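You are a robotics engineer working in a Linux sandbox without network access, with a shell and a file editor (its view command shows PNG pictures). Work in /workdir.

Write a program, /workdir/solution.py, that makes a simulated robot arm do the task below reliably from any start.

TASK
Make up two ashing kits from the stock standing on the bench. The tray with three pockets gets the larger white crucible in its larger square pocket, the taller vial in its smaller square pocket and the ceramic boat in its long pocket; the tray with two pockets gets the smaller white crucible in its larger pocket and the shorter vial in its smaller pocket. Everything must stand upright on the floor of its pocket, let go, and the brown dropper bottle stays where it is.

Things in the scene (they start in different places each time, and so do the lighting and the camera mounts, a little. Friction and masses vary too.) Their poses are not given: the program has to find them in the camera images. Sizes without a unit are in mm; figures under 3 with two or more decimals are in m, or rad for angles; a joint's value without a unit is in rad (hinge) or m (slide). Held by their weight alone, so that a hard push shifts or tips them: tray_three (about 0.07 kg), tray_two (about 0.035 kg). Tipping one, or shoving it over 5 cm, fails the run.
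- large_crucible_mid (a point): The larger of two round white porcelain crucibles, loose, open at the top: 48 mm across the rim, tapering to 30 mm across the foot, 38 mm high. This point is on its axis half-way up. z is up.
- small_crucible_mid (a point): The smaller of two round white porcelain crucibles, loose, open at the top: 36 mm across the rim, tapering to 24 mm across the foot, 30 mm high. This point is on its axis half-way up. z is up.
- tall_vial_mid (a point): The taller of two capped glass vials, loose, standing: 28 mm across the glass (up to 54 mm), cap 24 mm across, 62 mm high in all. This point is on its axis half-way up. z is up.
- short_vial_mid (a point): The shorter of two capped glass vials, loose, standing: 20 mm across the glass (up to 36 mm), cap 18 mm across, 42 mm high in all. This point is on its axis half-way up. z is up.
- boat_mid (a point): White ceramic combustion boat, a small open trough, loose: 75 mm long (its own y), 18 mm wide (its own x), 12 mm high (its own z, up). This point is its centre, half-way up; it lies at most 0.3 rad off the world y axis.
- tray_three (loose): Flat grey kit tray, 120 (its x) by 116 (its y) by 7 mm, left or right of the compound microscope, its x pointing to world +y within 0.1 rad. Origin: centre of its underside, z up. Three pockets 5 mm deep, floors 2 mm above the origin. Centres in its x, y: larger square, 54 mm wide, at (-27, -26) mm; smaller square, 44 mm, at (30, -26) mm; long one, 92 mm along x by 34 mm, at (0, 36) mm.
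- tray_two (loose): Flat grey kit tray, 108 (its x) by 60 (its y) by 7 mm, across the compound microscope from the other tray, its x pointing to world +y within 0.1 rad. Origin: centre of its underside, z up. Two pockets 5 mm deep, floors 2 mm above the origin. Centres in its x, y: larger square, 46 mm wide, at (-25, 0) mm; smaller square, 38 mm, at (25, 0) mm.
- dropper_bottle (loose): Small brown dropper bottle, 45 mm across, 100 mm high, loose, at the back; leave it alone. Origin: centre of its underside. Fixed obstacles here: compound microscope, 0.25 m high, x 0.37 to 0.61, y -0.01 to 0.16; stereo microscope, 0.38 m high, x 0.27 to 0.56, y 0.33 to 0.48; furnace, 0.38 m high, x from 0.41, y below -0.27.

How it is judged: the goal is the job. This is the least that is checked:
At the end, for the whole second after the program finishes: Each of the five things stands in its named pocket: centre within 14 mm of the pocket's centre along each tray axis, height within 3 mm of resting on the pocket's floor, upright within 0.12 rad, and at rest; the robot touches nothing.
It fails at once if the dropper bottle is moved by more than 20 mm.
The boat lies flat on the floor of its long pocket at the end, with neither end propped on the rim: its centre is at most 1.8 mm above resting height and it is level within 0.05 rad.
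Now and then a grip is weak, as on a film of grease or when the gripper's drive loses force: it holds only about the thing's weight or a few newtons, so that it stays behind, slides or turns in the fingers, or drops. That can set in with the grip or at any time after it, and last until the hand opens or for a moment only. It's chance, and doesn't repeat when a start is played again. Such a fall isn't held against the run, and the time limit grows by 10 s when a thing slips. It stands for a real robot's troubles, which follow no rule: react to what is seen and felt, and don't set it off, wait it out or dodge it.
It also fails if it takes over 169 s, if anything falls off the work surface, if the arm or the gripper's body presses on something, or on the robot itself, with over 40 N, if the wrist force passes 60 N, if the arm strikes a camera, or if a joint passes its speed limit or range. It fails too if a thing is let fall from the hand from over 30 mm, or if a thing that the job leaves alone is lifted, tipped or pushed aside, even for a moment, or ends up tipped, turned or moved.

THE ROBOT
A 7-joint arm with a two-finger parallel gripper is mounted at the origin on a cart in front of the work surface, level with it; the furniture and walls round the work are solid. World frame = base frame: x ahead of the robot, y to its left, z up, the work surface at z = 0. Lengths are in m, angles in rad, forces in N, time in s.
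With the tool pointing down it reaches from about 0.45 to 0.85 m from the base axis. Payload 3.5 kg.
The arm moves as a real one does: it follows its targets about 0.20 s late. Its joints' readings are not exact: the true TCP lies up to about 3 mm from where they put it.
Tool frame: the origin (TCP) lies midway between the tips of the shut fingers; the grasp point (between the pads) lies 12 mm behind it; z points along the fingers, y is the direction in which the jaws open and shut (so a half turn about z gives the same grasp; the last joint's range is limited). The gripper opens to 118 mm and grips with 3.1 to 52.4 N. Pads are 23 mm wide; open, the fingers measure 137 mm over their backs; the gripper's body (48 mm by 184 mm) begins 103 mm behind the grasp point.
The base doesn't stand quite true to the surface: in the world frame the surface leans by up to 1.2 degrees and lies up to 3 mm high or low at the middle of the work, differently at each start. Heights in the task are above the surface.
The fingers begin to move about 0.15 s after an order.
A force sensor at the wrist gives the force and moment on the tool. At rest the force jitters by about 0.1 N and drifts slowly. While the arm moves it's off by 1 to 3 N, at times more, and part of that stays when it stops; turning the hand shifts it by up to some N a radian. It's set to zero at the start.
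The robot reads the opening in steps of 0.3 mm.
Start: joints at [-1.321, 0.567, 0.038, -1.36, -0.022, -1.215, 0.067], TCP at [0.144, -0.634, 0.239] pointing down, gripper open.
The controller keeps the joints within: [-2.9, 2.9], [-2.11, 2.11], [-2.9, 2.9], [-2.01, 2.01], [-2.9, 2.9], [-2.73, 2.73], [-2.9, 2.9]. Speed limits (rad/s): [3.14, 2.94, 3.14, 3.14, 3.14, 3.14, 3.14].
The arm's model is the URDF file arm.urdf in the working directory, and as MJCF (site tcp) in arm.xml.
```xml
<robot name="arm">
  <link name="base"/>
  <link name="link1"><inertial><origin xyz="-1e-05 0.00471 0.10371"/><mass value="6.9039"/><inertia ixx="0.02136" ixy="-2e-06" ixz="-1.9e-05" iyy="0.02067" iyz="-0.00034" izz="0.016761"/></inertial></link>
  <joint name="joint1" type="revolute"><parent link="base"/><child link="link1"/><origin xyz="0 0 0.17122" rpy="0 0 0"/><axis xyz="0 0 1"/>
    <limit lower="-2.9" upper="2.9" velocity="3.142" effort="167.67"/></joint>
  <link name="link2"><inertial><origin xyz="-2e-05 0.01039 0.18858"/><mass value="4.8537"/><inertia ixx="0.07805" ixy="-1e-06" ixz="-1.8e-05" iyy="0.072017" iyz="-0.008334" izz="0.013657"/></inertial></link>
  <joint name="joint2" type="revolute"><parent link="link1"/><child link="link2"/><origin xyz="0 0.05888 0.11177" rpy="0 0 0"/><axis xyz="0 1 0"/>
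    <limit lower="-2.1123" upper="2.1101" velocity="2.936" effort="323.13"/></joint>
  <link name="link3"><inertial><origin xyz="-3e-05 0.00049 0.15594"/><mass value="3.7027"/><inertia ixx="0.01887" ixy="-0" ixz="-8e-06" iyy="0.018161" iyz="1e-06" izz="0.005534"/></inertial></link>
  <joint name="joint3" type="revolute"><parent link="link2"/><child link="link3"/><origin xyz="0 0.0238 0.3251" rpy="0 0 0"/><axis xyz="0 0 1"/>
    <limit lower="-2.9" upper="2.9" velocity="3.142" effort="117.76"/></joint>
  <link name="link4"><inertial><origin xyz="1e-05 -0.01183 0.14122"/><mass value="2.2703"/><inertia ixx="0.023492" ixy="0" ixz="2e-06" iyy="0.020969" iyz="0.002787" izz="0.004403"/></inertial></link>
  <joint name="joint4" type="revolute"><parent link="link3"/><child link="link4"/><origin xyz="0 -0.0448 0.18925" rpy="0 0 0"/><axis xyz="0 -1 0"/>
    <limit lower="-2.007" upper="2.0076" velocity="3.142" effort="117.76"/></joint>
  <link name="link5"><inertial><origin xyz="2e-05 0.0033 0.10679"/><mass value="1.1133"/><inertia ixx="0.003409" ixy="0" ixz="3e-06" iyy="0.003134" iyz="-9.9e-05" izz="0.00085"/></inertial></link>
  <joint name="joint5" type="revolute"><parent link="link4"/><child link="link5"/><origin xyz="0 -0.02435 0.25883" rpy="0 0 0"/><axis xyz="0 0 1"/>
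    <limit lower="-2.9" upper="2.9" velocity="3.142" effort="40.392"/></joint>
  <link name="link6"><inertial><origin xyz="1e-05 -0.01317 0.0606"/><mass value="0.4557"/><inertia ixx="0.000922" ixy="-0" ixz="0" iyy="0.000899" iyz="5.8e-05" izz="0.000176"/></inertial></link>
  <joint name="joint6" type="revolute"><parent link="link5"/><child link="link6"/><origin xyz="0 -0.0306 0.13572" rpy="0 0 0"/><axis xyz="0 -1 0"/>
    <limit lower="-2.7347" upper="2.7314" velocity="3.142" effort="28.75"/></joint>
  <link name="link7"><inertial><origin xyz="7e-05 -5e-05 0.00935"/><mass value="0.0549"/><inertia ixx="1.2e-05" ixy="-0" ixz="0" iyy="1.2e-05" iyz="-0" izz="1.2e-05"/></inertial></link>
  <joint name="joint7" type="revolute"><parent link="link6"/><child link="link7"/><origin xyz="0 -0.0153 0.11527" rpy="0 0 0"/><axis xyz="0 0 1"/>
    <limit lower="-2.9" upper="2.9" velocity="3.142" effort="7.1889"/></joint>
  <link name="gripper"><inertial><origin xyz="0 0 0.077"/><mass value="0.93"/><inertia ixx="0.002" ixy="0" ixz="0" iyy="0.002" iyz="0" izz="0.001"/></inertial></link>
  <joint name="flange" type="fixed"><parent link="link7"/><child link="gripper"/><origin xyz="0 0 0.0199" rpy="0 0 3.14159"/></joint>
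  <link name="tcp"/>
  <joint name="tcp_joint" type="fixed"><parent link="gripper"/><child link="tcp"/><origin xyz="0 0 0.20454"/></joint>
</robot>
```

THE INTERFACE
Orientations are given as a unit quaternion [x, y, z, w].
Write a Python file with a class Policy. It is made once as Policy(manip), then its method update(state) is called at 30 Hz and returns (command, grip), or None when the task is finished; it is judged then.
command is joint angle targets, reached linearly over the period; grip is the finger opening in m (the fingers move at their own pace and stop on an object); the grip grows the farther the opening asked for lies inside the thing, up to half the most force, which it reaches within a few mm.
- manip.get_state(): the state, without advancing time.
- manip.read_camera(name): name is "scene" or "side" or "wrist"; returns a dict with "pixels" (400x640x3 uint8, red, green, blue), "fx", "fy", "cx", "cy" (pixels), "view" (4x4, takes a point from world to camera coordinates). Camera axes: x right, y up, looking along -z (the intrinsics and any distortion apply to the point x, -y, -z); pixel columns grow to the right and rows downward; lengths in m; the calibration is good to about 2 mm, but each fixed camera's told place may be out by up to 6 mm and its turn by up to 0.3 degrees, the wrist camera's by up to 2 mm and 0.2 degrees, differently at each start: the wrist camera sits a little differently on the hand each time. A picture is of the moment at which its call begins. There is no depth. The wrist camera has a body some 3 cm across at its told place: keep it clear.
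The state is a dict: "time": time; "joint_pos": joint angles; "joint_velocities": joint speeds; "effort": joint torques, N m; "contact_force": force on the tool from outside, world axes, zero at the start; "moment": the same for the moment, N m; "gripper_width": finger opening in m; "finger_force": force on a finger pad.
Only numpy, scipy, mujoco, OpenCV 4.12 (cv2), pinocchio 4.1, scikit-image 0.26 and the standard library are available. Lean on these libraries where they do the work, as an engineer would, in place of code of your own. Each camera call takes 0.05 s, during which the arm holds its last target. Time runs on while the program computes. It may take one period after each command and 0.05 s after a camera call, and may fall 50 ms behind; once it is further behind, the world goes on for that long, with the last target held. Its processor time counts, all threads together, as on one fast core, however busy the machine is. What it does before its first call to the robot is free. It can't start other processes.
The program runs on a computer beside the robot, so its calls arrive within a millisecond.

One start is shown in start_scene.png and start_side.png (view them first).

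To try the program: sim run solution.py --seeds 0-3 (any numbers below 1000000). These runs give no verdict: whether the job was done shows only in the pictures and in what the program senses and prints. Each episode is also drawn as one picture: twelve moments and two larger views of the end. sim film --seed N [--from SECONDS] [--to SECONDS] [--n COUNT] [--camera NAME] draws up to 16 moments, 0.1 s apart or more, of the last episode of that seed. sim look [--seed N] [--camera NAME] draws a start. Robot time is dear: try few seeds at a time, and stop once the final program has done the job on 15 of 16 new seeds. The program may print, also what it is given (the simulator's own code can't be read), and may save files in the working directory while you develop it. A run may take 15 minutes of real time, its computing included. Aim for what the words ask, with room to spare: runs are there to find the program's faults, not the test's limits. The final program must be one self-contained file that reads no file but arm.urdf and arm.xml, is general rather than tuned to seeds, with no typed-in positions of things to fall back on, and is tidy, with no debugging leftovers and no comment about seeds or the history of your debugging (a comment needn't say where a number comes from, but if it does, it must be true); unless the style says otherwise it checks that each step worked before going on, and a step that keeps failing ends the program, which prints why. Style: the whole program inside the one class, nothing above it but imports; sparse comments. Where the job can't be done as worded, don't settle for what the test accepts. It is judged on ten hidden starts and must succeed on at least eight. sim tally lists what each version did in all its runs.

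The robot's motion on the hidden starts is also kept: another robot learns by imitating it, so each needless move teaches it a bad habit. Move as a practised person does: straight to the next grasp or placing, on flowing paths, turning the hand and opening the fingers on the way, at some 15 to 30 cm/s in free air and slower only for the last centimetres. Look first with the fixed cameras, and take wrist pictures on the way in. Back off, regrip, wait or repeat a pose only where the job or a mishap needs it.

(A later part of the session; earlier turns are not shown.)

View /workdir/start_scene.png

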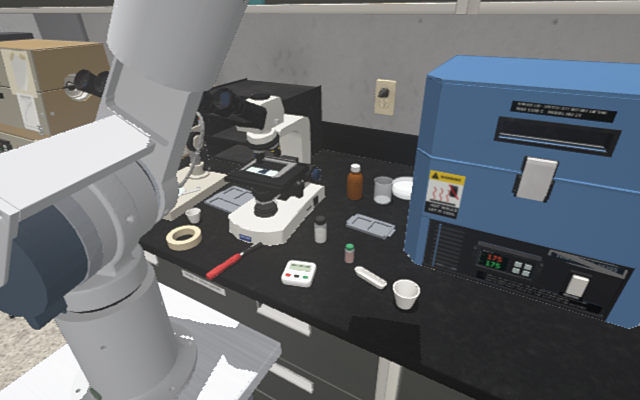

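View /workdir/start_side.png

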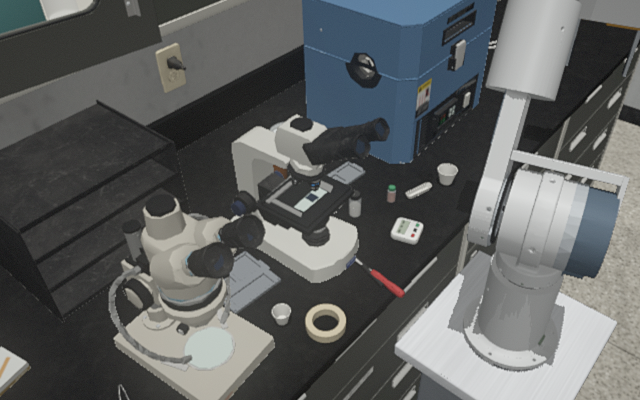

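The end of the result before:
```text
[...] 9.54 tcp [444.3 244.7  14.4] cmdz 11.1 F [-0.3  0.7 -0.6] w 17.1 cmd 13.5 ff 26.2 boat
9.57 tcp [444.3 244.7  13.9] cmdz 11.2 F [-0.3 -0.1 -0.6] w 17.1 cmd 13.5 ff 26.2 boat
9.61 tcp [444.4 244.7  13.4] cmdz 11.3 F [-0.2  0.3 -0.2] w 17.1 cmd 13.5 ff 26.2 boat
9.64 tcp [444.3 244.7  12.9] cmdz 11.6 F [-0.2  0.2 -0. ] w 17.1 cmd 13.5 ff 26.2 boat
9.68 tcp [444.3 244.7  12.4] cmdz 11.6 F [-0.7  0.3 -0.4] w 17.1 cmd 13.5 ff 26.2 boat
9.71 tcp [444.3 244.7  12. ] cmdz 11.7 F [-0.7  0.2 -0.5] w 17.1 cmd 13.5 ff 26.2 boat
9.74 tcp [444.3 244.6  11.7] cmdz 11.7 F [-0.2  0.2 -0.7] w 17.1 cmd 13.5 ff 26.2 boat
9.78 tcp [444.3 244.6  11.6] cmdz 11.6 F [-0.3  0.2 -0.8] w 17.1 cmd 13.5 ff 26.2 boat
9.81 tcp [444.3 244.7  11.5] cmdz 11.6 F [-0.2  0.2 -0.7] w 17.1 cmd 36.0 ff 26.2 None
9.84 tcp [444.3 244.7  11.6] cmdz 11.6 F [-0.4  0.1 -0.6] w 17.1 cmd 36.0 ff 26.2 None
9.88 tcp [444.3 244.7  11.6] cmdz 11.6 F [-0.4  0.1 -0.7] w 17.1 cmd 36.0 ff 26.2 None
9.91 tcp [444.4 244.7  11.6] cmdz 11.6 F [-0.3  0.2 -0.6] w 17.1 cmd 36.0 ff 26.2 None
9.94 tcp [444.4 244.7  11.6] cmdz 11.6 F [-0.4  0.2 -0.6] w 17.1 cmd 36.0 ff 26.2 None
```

```bash
cd /workdir && python3 - <<'EOF'
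import pickle,numpy as np
log,pics=pickle.load(open('data/run_53860.pkl','rb'))
last=None
for st,c,g,h in log:
    v=(round(st['gripper_width']*1e3,1),round(st['finger_force']),round(g*1e3,1),h)
    if v!=last: print(round(st['time'],2),v)
    last=v
EOF
sim film --seed 302 --from 3.4 --to 10.9 --n 16 --camera wrist
```

```text
0.0 (117.9, 0, np.float64(67.4), None)
0.7 (116.9, 0, np.float64(67.4), None)
0.73 (112.9, 0, np.float64(67.4), None)
0.77 (107.0, 0, np.float64(67.4), None)
0.8 (100.1, 0, np.float64(67.4), None)
0.83 (92.7, 0, np.float64(67.4), None)
0.87 (85.2, 0, np.float64(67.4), None)
0.9 (77.8, 0, np.float64(67.4), None)
0.93 (72.5, 0, np.float64(67.4), None)
0.97 (70.0, 0, np.float64(67.4), None)
1.0 (68.7, 0, np.float64(67.4), None)
1.03 (68.1, 0, np.float64(67.4), None)
1.07 (67.8, 0, np.float64(67.4), None)
1.1 (67.5, 0, np.float64(67.4), None)
3.1 (67.5, 0, np.float64(8.0), None)
3.27 (66.6, 0, np.float64(8.0), None)
3.3 (62.5, 0, np.float64(8.0), None)
3.33 (56.3, 0, np.float64(8.0), None)
3.37 (49.4, 0, np.float64(8.0), None)
3.4 (42.3, 0, np.float64(8.0), None)
3.43 (34.8, 0, np.float64(8.0), None)
3.47 (27.1, 0, np.float64(8.0), None)
3.5 (19.6, 0, np.float64(8.0), None)
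3.53 (17.1, 26, np.float64(13.5), 'boat')
3.77 (17.4, 9, np.float64(13.5), 'boat')
3.91 (17.1, 27, np.float64(13.5), 'boat')
3.94 (17.1, 26, np.float64(13.5), 'boat')
9.81 (17.1, 26, np.float64(36.0), None)
9.97 (18.0, 1, np.float64(36.0), None)
10.01 (22.1, 0, np.float64(36.0), None)
10.12 (34.2, 0, np.float64(36.0), None)
10.15 (35.1, 0, np.float64(36.0), None)
10.18 (35.5, 0, np.float64(36.0), None)
10.22 (35.8, 0, np.float64(36.0), None)
10.28 (36.1, 0, np.float64(36.0), None)
10.48 (36.1, 0, np.float64(41.0), None)
10.65 (37.0, 0, np.float64(41.0), None)
10.68 (38.9, 0, np.float64(41.0), None)
10.72 (40.1, 0, np.float64(41.0), None)
10.75 (40.4, 0, np.float64(41.0), None)
picture: /workdir/pics/part_19_302.png
```

```bash
cd /workdir && md5sum solution.py && sim run solution.py --seeds 400-403 && sim run solution.py --seeds 404-407
```

```text
5da8a28f89cd977f28c22e586622e9ff  solution.py
seed 400: ran (46.63 s, 0.53 s of it while the program computed)
  peaks (forces smoothed over 0.04 s; joint_speed as a share of its limit): {'wrist_N': 13.12, 'joint_speed': 0.55}
  printed:
      8.7 s: the boat is seen 1 mm off the middle of its pocket
     18.5 s: the tall vial is seen 0 mm off the middle of its pocket
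     21.1 s: the grip on the short vial is weak; setting it down
     24.6 s: the grip on the short vial is weak; setting it down
     33.0 s: the short vial is seen 0 mm off the middle of its pocket
     38.0 s: the small crucible is seen 0 mm off the middle of its pocket
     44.7 s: the large crucible is seen 1 mm off the middle of its pocket
     45.3 s: both kits are made up
seed 401: ran (42.15 s, 0.48 s of it while the program computed)
  peaks (forces smoothed over 0.04 s; joint_speed as a share of its limit): {'wrist_N': 9.59, 'joint_speed': 0.54}
  printed:
      8.3 s: the tall vial has slipped in the fingers
      9.2 s: the tall vial is seen 3 mm off the middle of its pocket
     17.2 s: the small crucible is seen 9 mm off the middle of its pocket
     24.3 s: the large crucible is seen 0 mm off the middle of its pocket
     26.6 s: the grip on the boat is weak; setting it down
     32.2 s: the boat is seen 0 mm off the middle of its pocket
     40.8 s: the short vial is seen 0 mm off the middle of its pocket
     40.8 s: both kits are made up
seed 402: ran (40.77 s, 0.93 s of it while the program computed)
  peaks (forces smoothed over 0.04 s; joint_speed as a share of its limit): {'wrist_N': 16.67, 'joint_speed': 0.55}
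  printed:
      8.8 s: the boat is seen 4 mm off the middle of its pocket
     15.9 s: the small crucible has slipped in the fingers
     16.8 s: the small crucible is seen 1 mm off the middle of its pocket
     22.1 s: the short vial is seen 0 mm off the middle of its pocket
     29.2 s: the large crucible is seen 0 mm off the middle of its pocket
     38.2 s: the tall vial is seen 0 mm off the middle of its pocket
     39.4 s: both kits are made up
seed 403: ran (35.83 s, 0.69 s of it while the program computed)
  peaks (forces smoothed over 0.04 s; joint_speed as a share of its limit): {'wrist_N': 11.48, 'joint_speed': 0.55}
  printed:
      7.5 s: the short vial is seen 0 mm off the middle of its pocket
     14.1 s: the large crucible is seen 0 mm off the middle of its pocket
     21.9 s: the small crucible is seen 0 mm off the middle of its pocket
     28.9 s: the boat is seen 0 mm off the middle of its pocket
     33.7 s: the tall vial is seen 1 mm off the middle of its pocket
     34.5 s: both kits are made up
seed 400 drawn, picture: /workdir/pics/film_76_400.png
seed 401 drawn, picture: /workdir/pics/film_76_401.png
seed 402 drawn, picture: /workdir/pics/film_76_402.png
seed 403 drawn, picture: /workdir/pics/film_76_403.png
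4 run
seed 404: ran (29.35 s, 0.52 s of it while the program computed)
  peaks (forces smoothed over 0.04 s; joint_speed as a share of its limit): {'wrist_N': 10.77, 'joint_speed': 0.54}
  printed:
      6.5 s: the tall vial is seen 2 mm off the middle of its pocket
     12.0 s: the large crucible is seen 1 mm off the middle of its pocket
     16.2 s: the boat is seen 0 mm off the middle of its pocket
     22.9 s: the short vial is seen 0 mm off the middle of its pocket
     28.0 s: the small crucible is seen 1 mm off the middle of its pocket
     28.0 s: both kits are made up
seed 405: ran (34.78 s, 0.54 s of it while the program computed)
  peaks (forces smoothed over 0.04 s; joint_speed as a share of its limit): {'wrist_N': 11.16, 'joint_speed': 0.54}
  printed:
      7.4 s: the small crucible is seen 3 mm off the middle of its pocket
     12.0 s: the short vial is seen 4 mm off the middle of its pocket
     19.6 s: the large crucible is seen 4 mm off the middle of its pocket
     28.5 s: the tall vial is seen 2 mm off the middle of its pocket
     32.8 s: the boat is seen 1 mm off the middle of its pocket
     33.4 s: both kits are made up
seed 406: ran (30.98 s, 0.45 s of it while the program computed)
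  peaks (forces smoothed over 0.04 s; joint_speed as a share of its limit): {'wrist_N': 15.96, 'joint_speed': 0.55}
  printed:
      7.5 s: the boat is seen 9 mm off the middle of its pocket
     12.2 s: the tall vial is seen 1 mm off the middle of its pocket
     17.7 s: the large crucible is seen 0 mm off the middle of its pocket
     24.2 s: the small crucible is seen 4 mm off the middle of its pocket
     29.0 s: the short vial is seen 2 mm off the middle of its pocket
     29.6 s: both kits are made up
seed 407: ran (30.73 s, 0.35 s of it while the program computed)
  peaks (forces smoothed over 0.04 s; joint_speed as a share of its limit): {'wrist_N': 11.58, 'joint_speed': 0.54}
  printed:
      8.3 s: the small crucible is seen 1 mm off the middle of its pocket
     13.1 s: the short vial is seen 0 mm off the middle of its pocket
     19.6 s: the large crucible is seen 0 mm off the middle of its pocket
     24.1 s: the boat is seen 0 mm off the middle of its pocket
     28.4 s: the tall vial is seen 3 mm off the middle of its pocket
     29.4 s: both kits are made up
seed 404 drawn, picture: /workdir/pics/film_80_404.png
seed 405 drawn, picture: /workdir/pics/film_80_405.png
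seed 406 drawn, picture: /workdir/pics/film_80_406.png
seed 407 drawn, picture: /workdir/pics/film_80_407.png
4 run
```

```bash
cd /workdir && sim film --seed 406 --from 5.9 --to 8.3 --n 9 --camera wrist; sim film --seed 406 --from 17 --to 18.5 --n 4 --camera wrist; sim film --seed 401 --from 16.2 --to 17.8 --n 9 --camera wrist
```

```text
picture: /workdir/pics/part_20_406.png
picture: /workdir/pics/part_21_406.png
picture: /workdir/pics/part_22_401.png
```

View /workdir/pics/part_20_406.png

View /workdir/pics/part_21_406.png

View /workdir/pics/part_22_401.png

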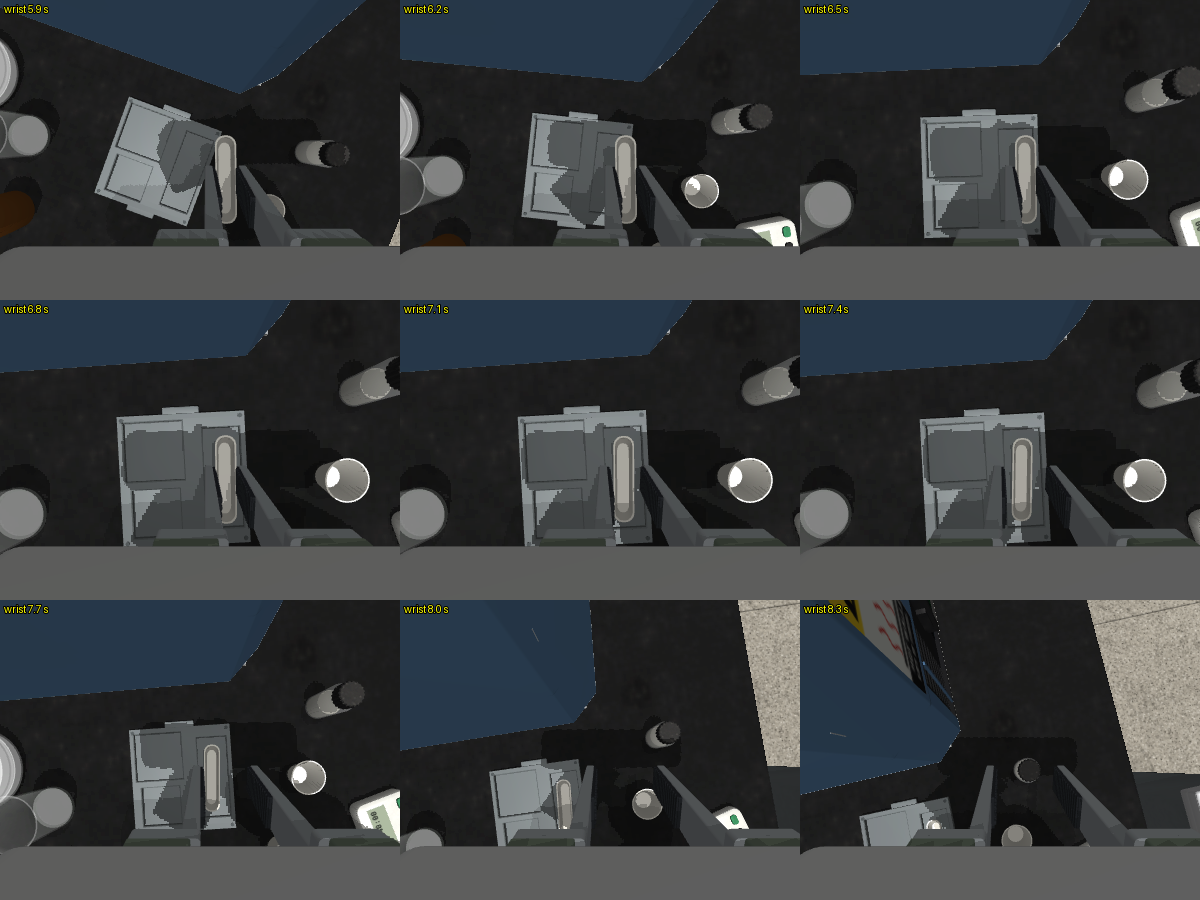

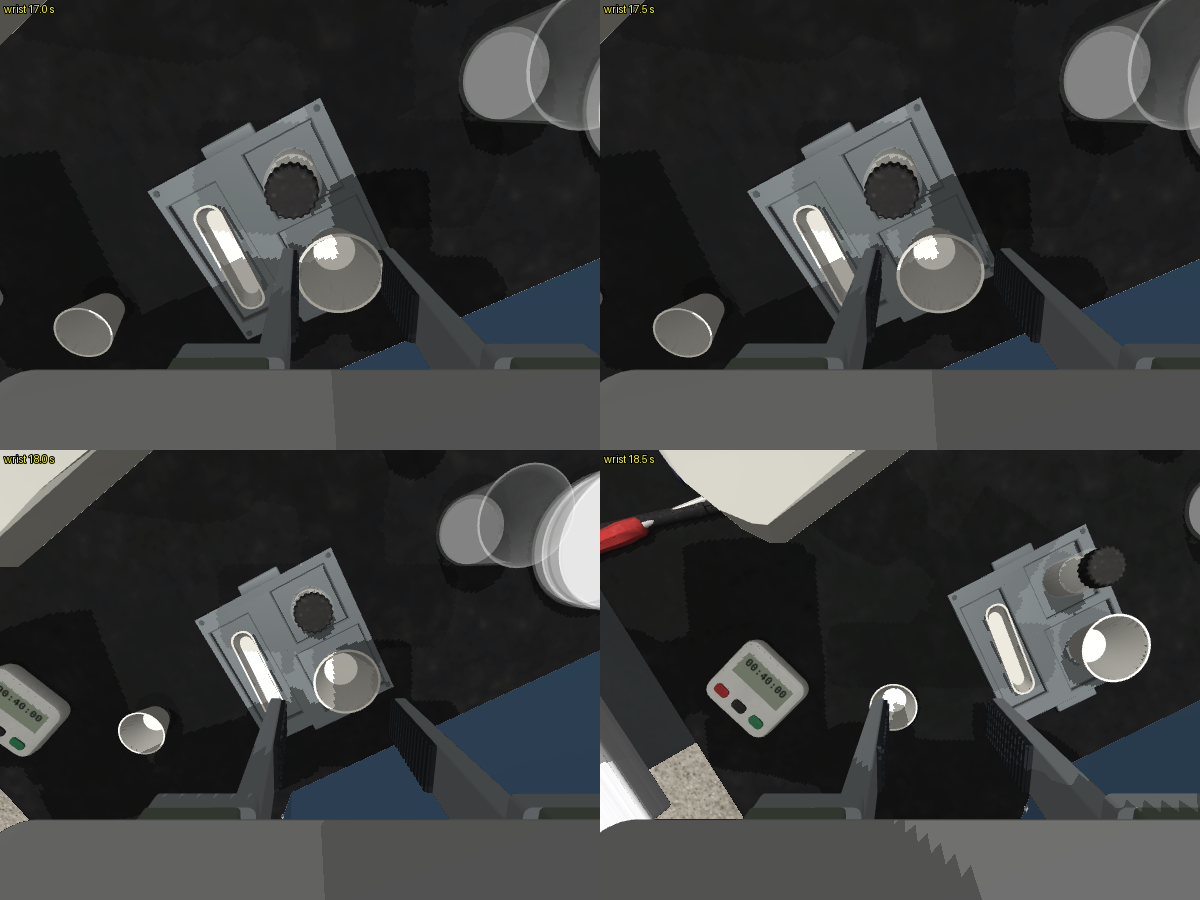

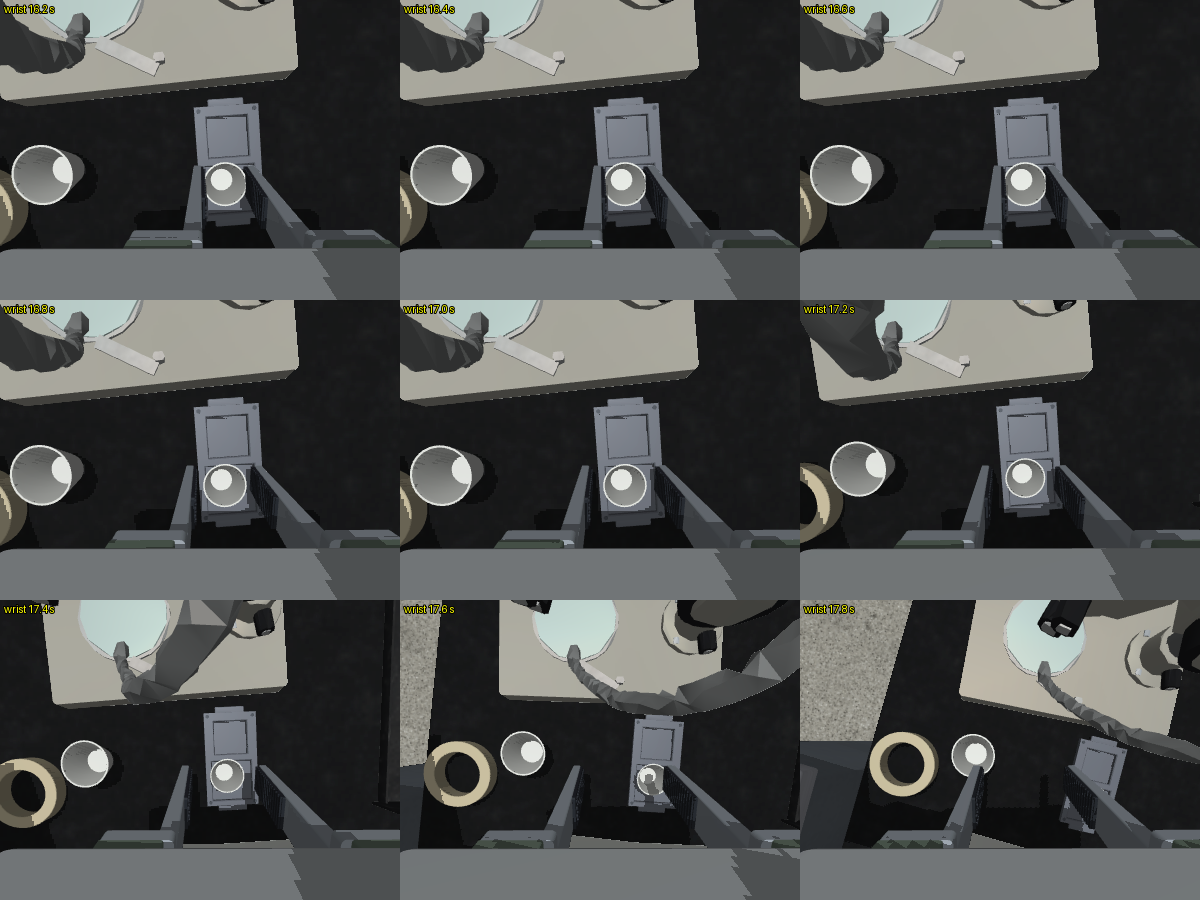

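```bash
cd /workdir && cat > dev/trk.py <<'EOF'

class Policy(Policy):
    def look(s):
        b = [s.mean[t.slot[:4]].copy() for t in s.trays]
        if not hasattr(s, 'snaps'): s.snaps = []
        snap = (len(s.tap.pics), s.mean.copy(), s.cov.copy(), [(i.status, i.support, i.tip) for i in s.items])
        if any(i.status == 'placed' for i in s.items): s.snaps.append(snap); pickle.dump(s.snaps, open(f'/workdir/data/snap_{s.tap.key}.pkl', 'wb'))
        super().look()
        for t, x in zip(s.trays, b):
            d = s.mean[t.slot[:4]] - x
            if np.abs(d[:3]).max() > 0.0012: print(f"{s.state['time']:.1f}", t.name, 'jump', (d * 1e3).round(1), s.mean[t.slot[:4]])
EOF
cat solution.py dev/tail.py dev/trk.py > dev/logged.py; sim run dev/logged.py --seeds 401,405,406
```

```bash
cd /workdir && python3 -c "
import cv2,numpy as np
ims=[cv2.imread(f'pics/film_{n}_{s}.png')[675:] for n,s in ((76,400),(76,401),(76,402),(76,403))]
cv2.imwrite('pics/ends.png',np.vstack(ims))"
```

View /workdir/pics/ends.png

```text
seed 401: ran (37.06 s, 0.57 s of it while the program computed)
  peaks (forces smoothed over 0.04 s; joint_speed as a share of its limit): {'wrist_N': 11.14, 'joint_speed': 0.54}
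  printed:
    1.2 tray_three jump [-1.9  4.   1.9  0.9] [ 0.5326 -0.1573  0.0037  1.6381]
    1.2 tray_two jump [-2.4  2.8  2.2 -1.4] [0.4955 0.2661 0.0144 1.6188]
    1.6 tray_three jump [ 0.8 -1.4  1.5  0.2] [ 0.5333 -0.1587  0.0052  1.6382]
    1.6 tray_two jump [ 0.7 -1.3  1.3 -0.2] [0.4962 0.2647 0.0157 1.6185]
    2.0 tray_three jump [ 2.1  1.1 -0.3 -1.8] [ 0.5355 -0.1575  0.0049  1.6364]
    4.4 tray_three jump [ 3.5  1.3 -1.3  2.8] [ 0.5391 -0.1564  0.0039  1.6393]
      7.5 s: the tall vial is seen 2 mm off the middle of its pocket
     15.8 s: the small crucible is seen 13 mm off the middle of its pocket
    15.8 tray_two jump [ 7.7 -9.8 -2.5 25.4] [0.5055 0.2544 0.0134 1.6411]
     23.0 s: the large crucible is seen 0 mm off the middle of its pocket
    23.6 tray_three jump [-1.4  0.5  0.2  0. ] [ 0.5374 -0.1584  0.003   1.6395]
     27.1 s: the boat is seen 0 mm off the middle of its pocket
     35.6 s: the short vial is seen 0 mm off the middle of its pocket
     35.6 s: both kits are made up
    key 28574
seed 405: ran (34.93 s, 0.55 s of it while the program computed)
  peaks (forces smoothed over 0.04 s; joint_speed as a share of its limit): {'wrist_N': 10.23, 'joint_speed': 0.54}
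  printed:
    1.2 tray_three jump [-2.9  2.5  2.1 -0.4] [0.494  0.252  0.0046 1.6512]
    1.2 tray_two jump [-3.   3.7  2.   0.4] [ 0.5423 -0.1592  0.0028  1.5771]
    4.8 tray_three jump [ 0.6 -1.5  0.2 -1.4] [0.4945 0.2505 0.0067 1.6498]
    4.8 tray_two jump [  0.2  -2.3   0.3 -18.5] [ 0.5425 -0.1613  0.005   1.5591]
      7.4 s: the small crucible is seen 2 mm off the middle of its pocket
    7.7 tray_two jump [-2.7  0.6  0.2 16.8] [ 0.5398 -0.161   0.0053  1.5855]
     12.1 s: the short vial is seen 3 mm off the middle of its pocket
    12.1 tray_two jump [ 1.3  0.  -0.2 -2. ] [ 0.5408 -0.1606  0.0045  1.579 ]
     19.6 s: the large crucible is seen 3 mm off the middle of its pocket
    19.6 tray_three jump [  4.4  -1.4  -0.2 -13.6] [0.4979 0.2494 0.006  1.6437]
     28.5 s: the tall vial is seen 2 mm off the middle of its pocket
     32.8 s: the boat is seen 1 mm off the middle of its pocket
     33.4 s: both kits are made up
    key 6216
seed 406: ran (32.52 s, 0.5 s of it while the program computed)
  peaks (forces smoothed over 0.04 s; joint_speed as a share of its limit): {'wrist_N': 11.32, 'joint_speed': 0.55}
  printed:
    2.1 tray_three jump [-4.3 -0.2  3.8  1.5] [ 0.5281 -0.1648  0.0051  1.5662]
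    2.1 tray_two jump [-3.8 -1.2  2.8  0.3] [0.5162 0.2585 0.0063 1.6248]
    2.5 tray_three jump [-0.8  1.6 -0.9 -0.1] [ 0.5273 -0.1633  0.0043  1.5661]
    2.5 tray_two jump [-1.2  1.5 -0.3 -0.3] [0.5149 0.26   0.0061 1.6245]
      7.4 s: the boat is seen 3 mm off the middle of its pocket
     12.2 s: the tall vial is seen 1 mm off the middle of its pocket
     17.6 s: the large crucible has slipped in the fingers
     18.5 s: the large crucible is seen 1 mm off the middle of its pocket
    21.9 tray_two jump [-3.9  1.9  1.6 24.4] [0.5103 0.2618 0.0094 1.6471]
     25.0 s: the small crucible has slipped in the fingers
     25.9 s: the small crucible is seen 2 mm off the middle of its pocket
    26.3 tray_two jump [-0.5 -3.7  0.  -0.2] [0.5086 0.2568 0.0091 1.6514]
     30.4 s: the short vial is seen 1 mm off the middle of its pocket
     31.0 s: both kits are made up
    key 76120
seed 401 drawn, picture: /workdir/pics/film_83_401.png
seed 405 drawn, picture: /workdir/pics/film_83_405.png
seed 406 drawn, picture: /workdir/pics/film_83_406.png
3 run
```

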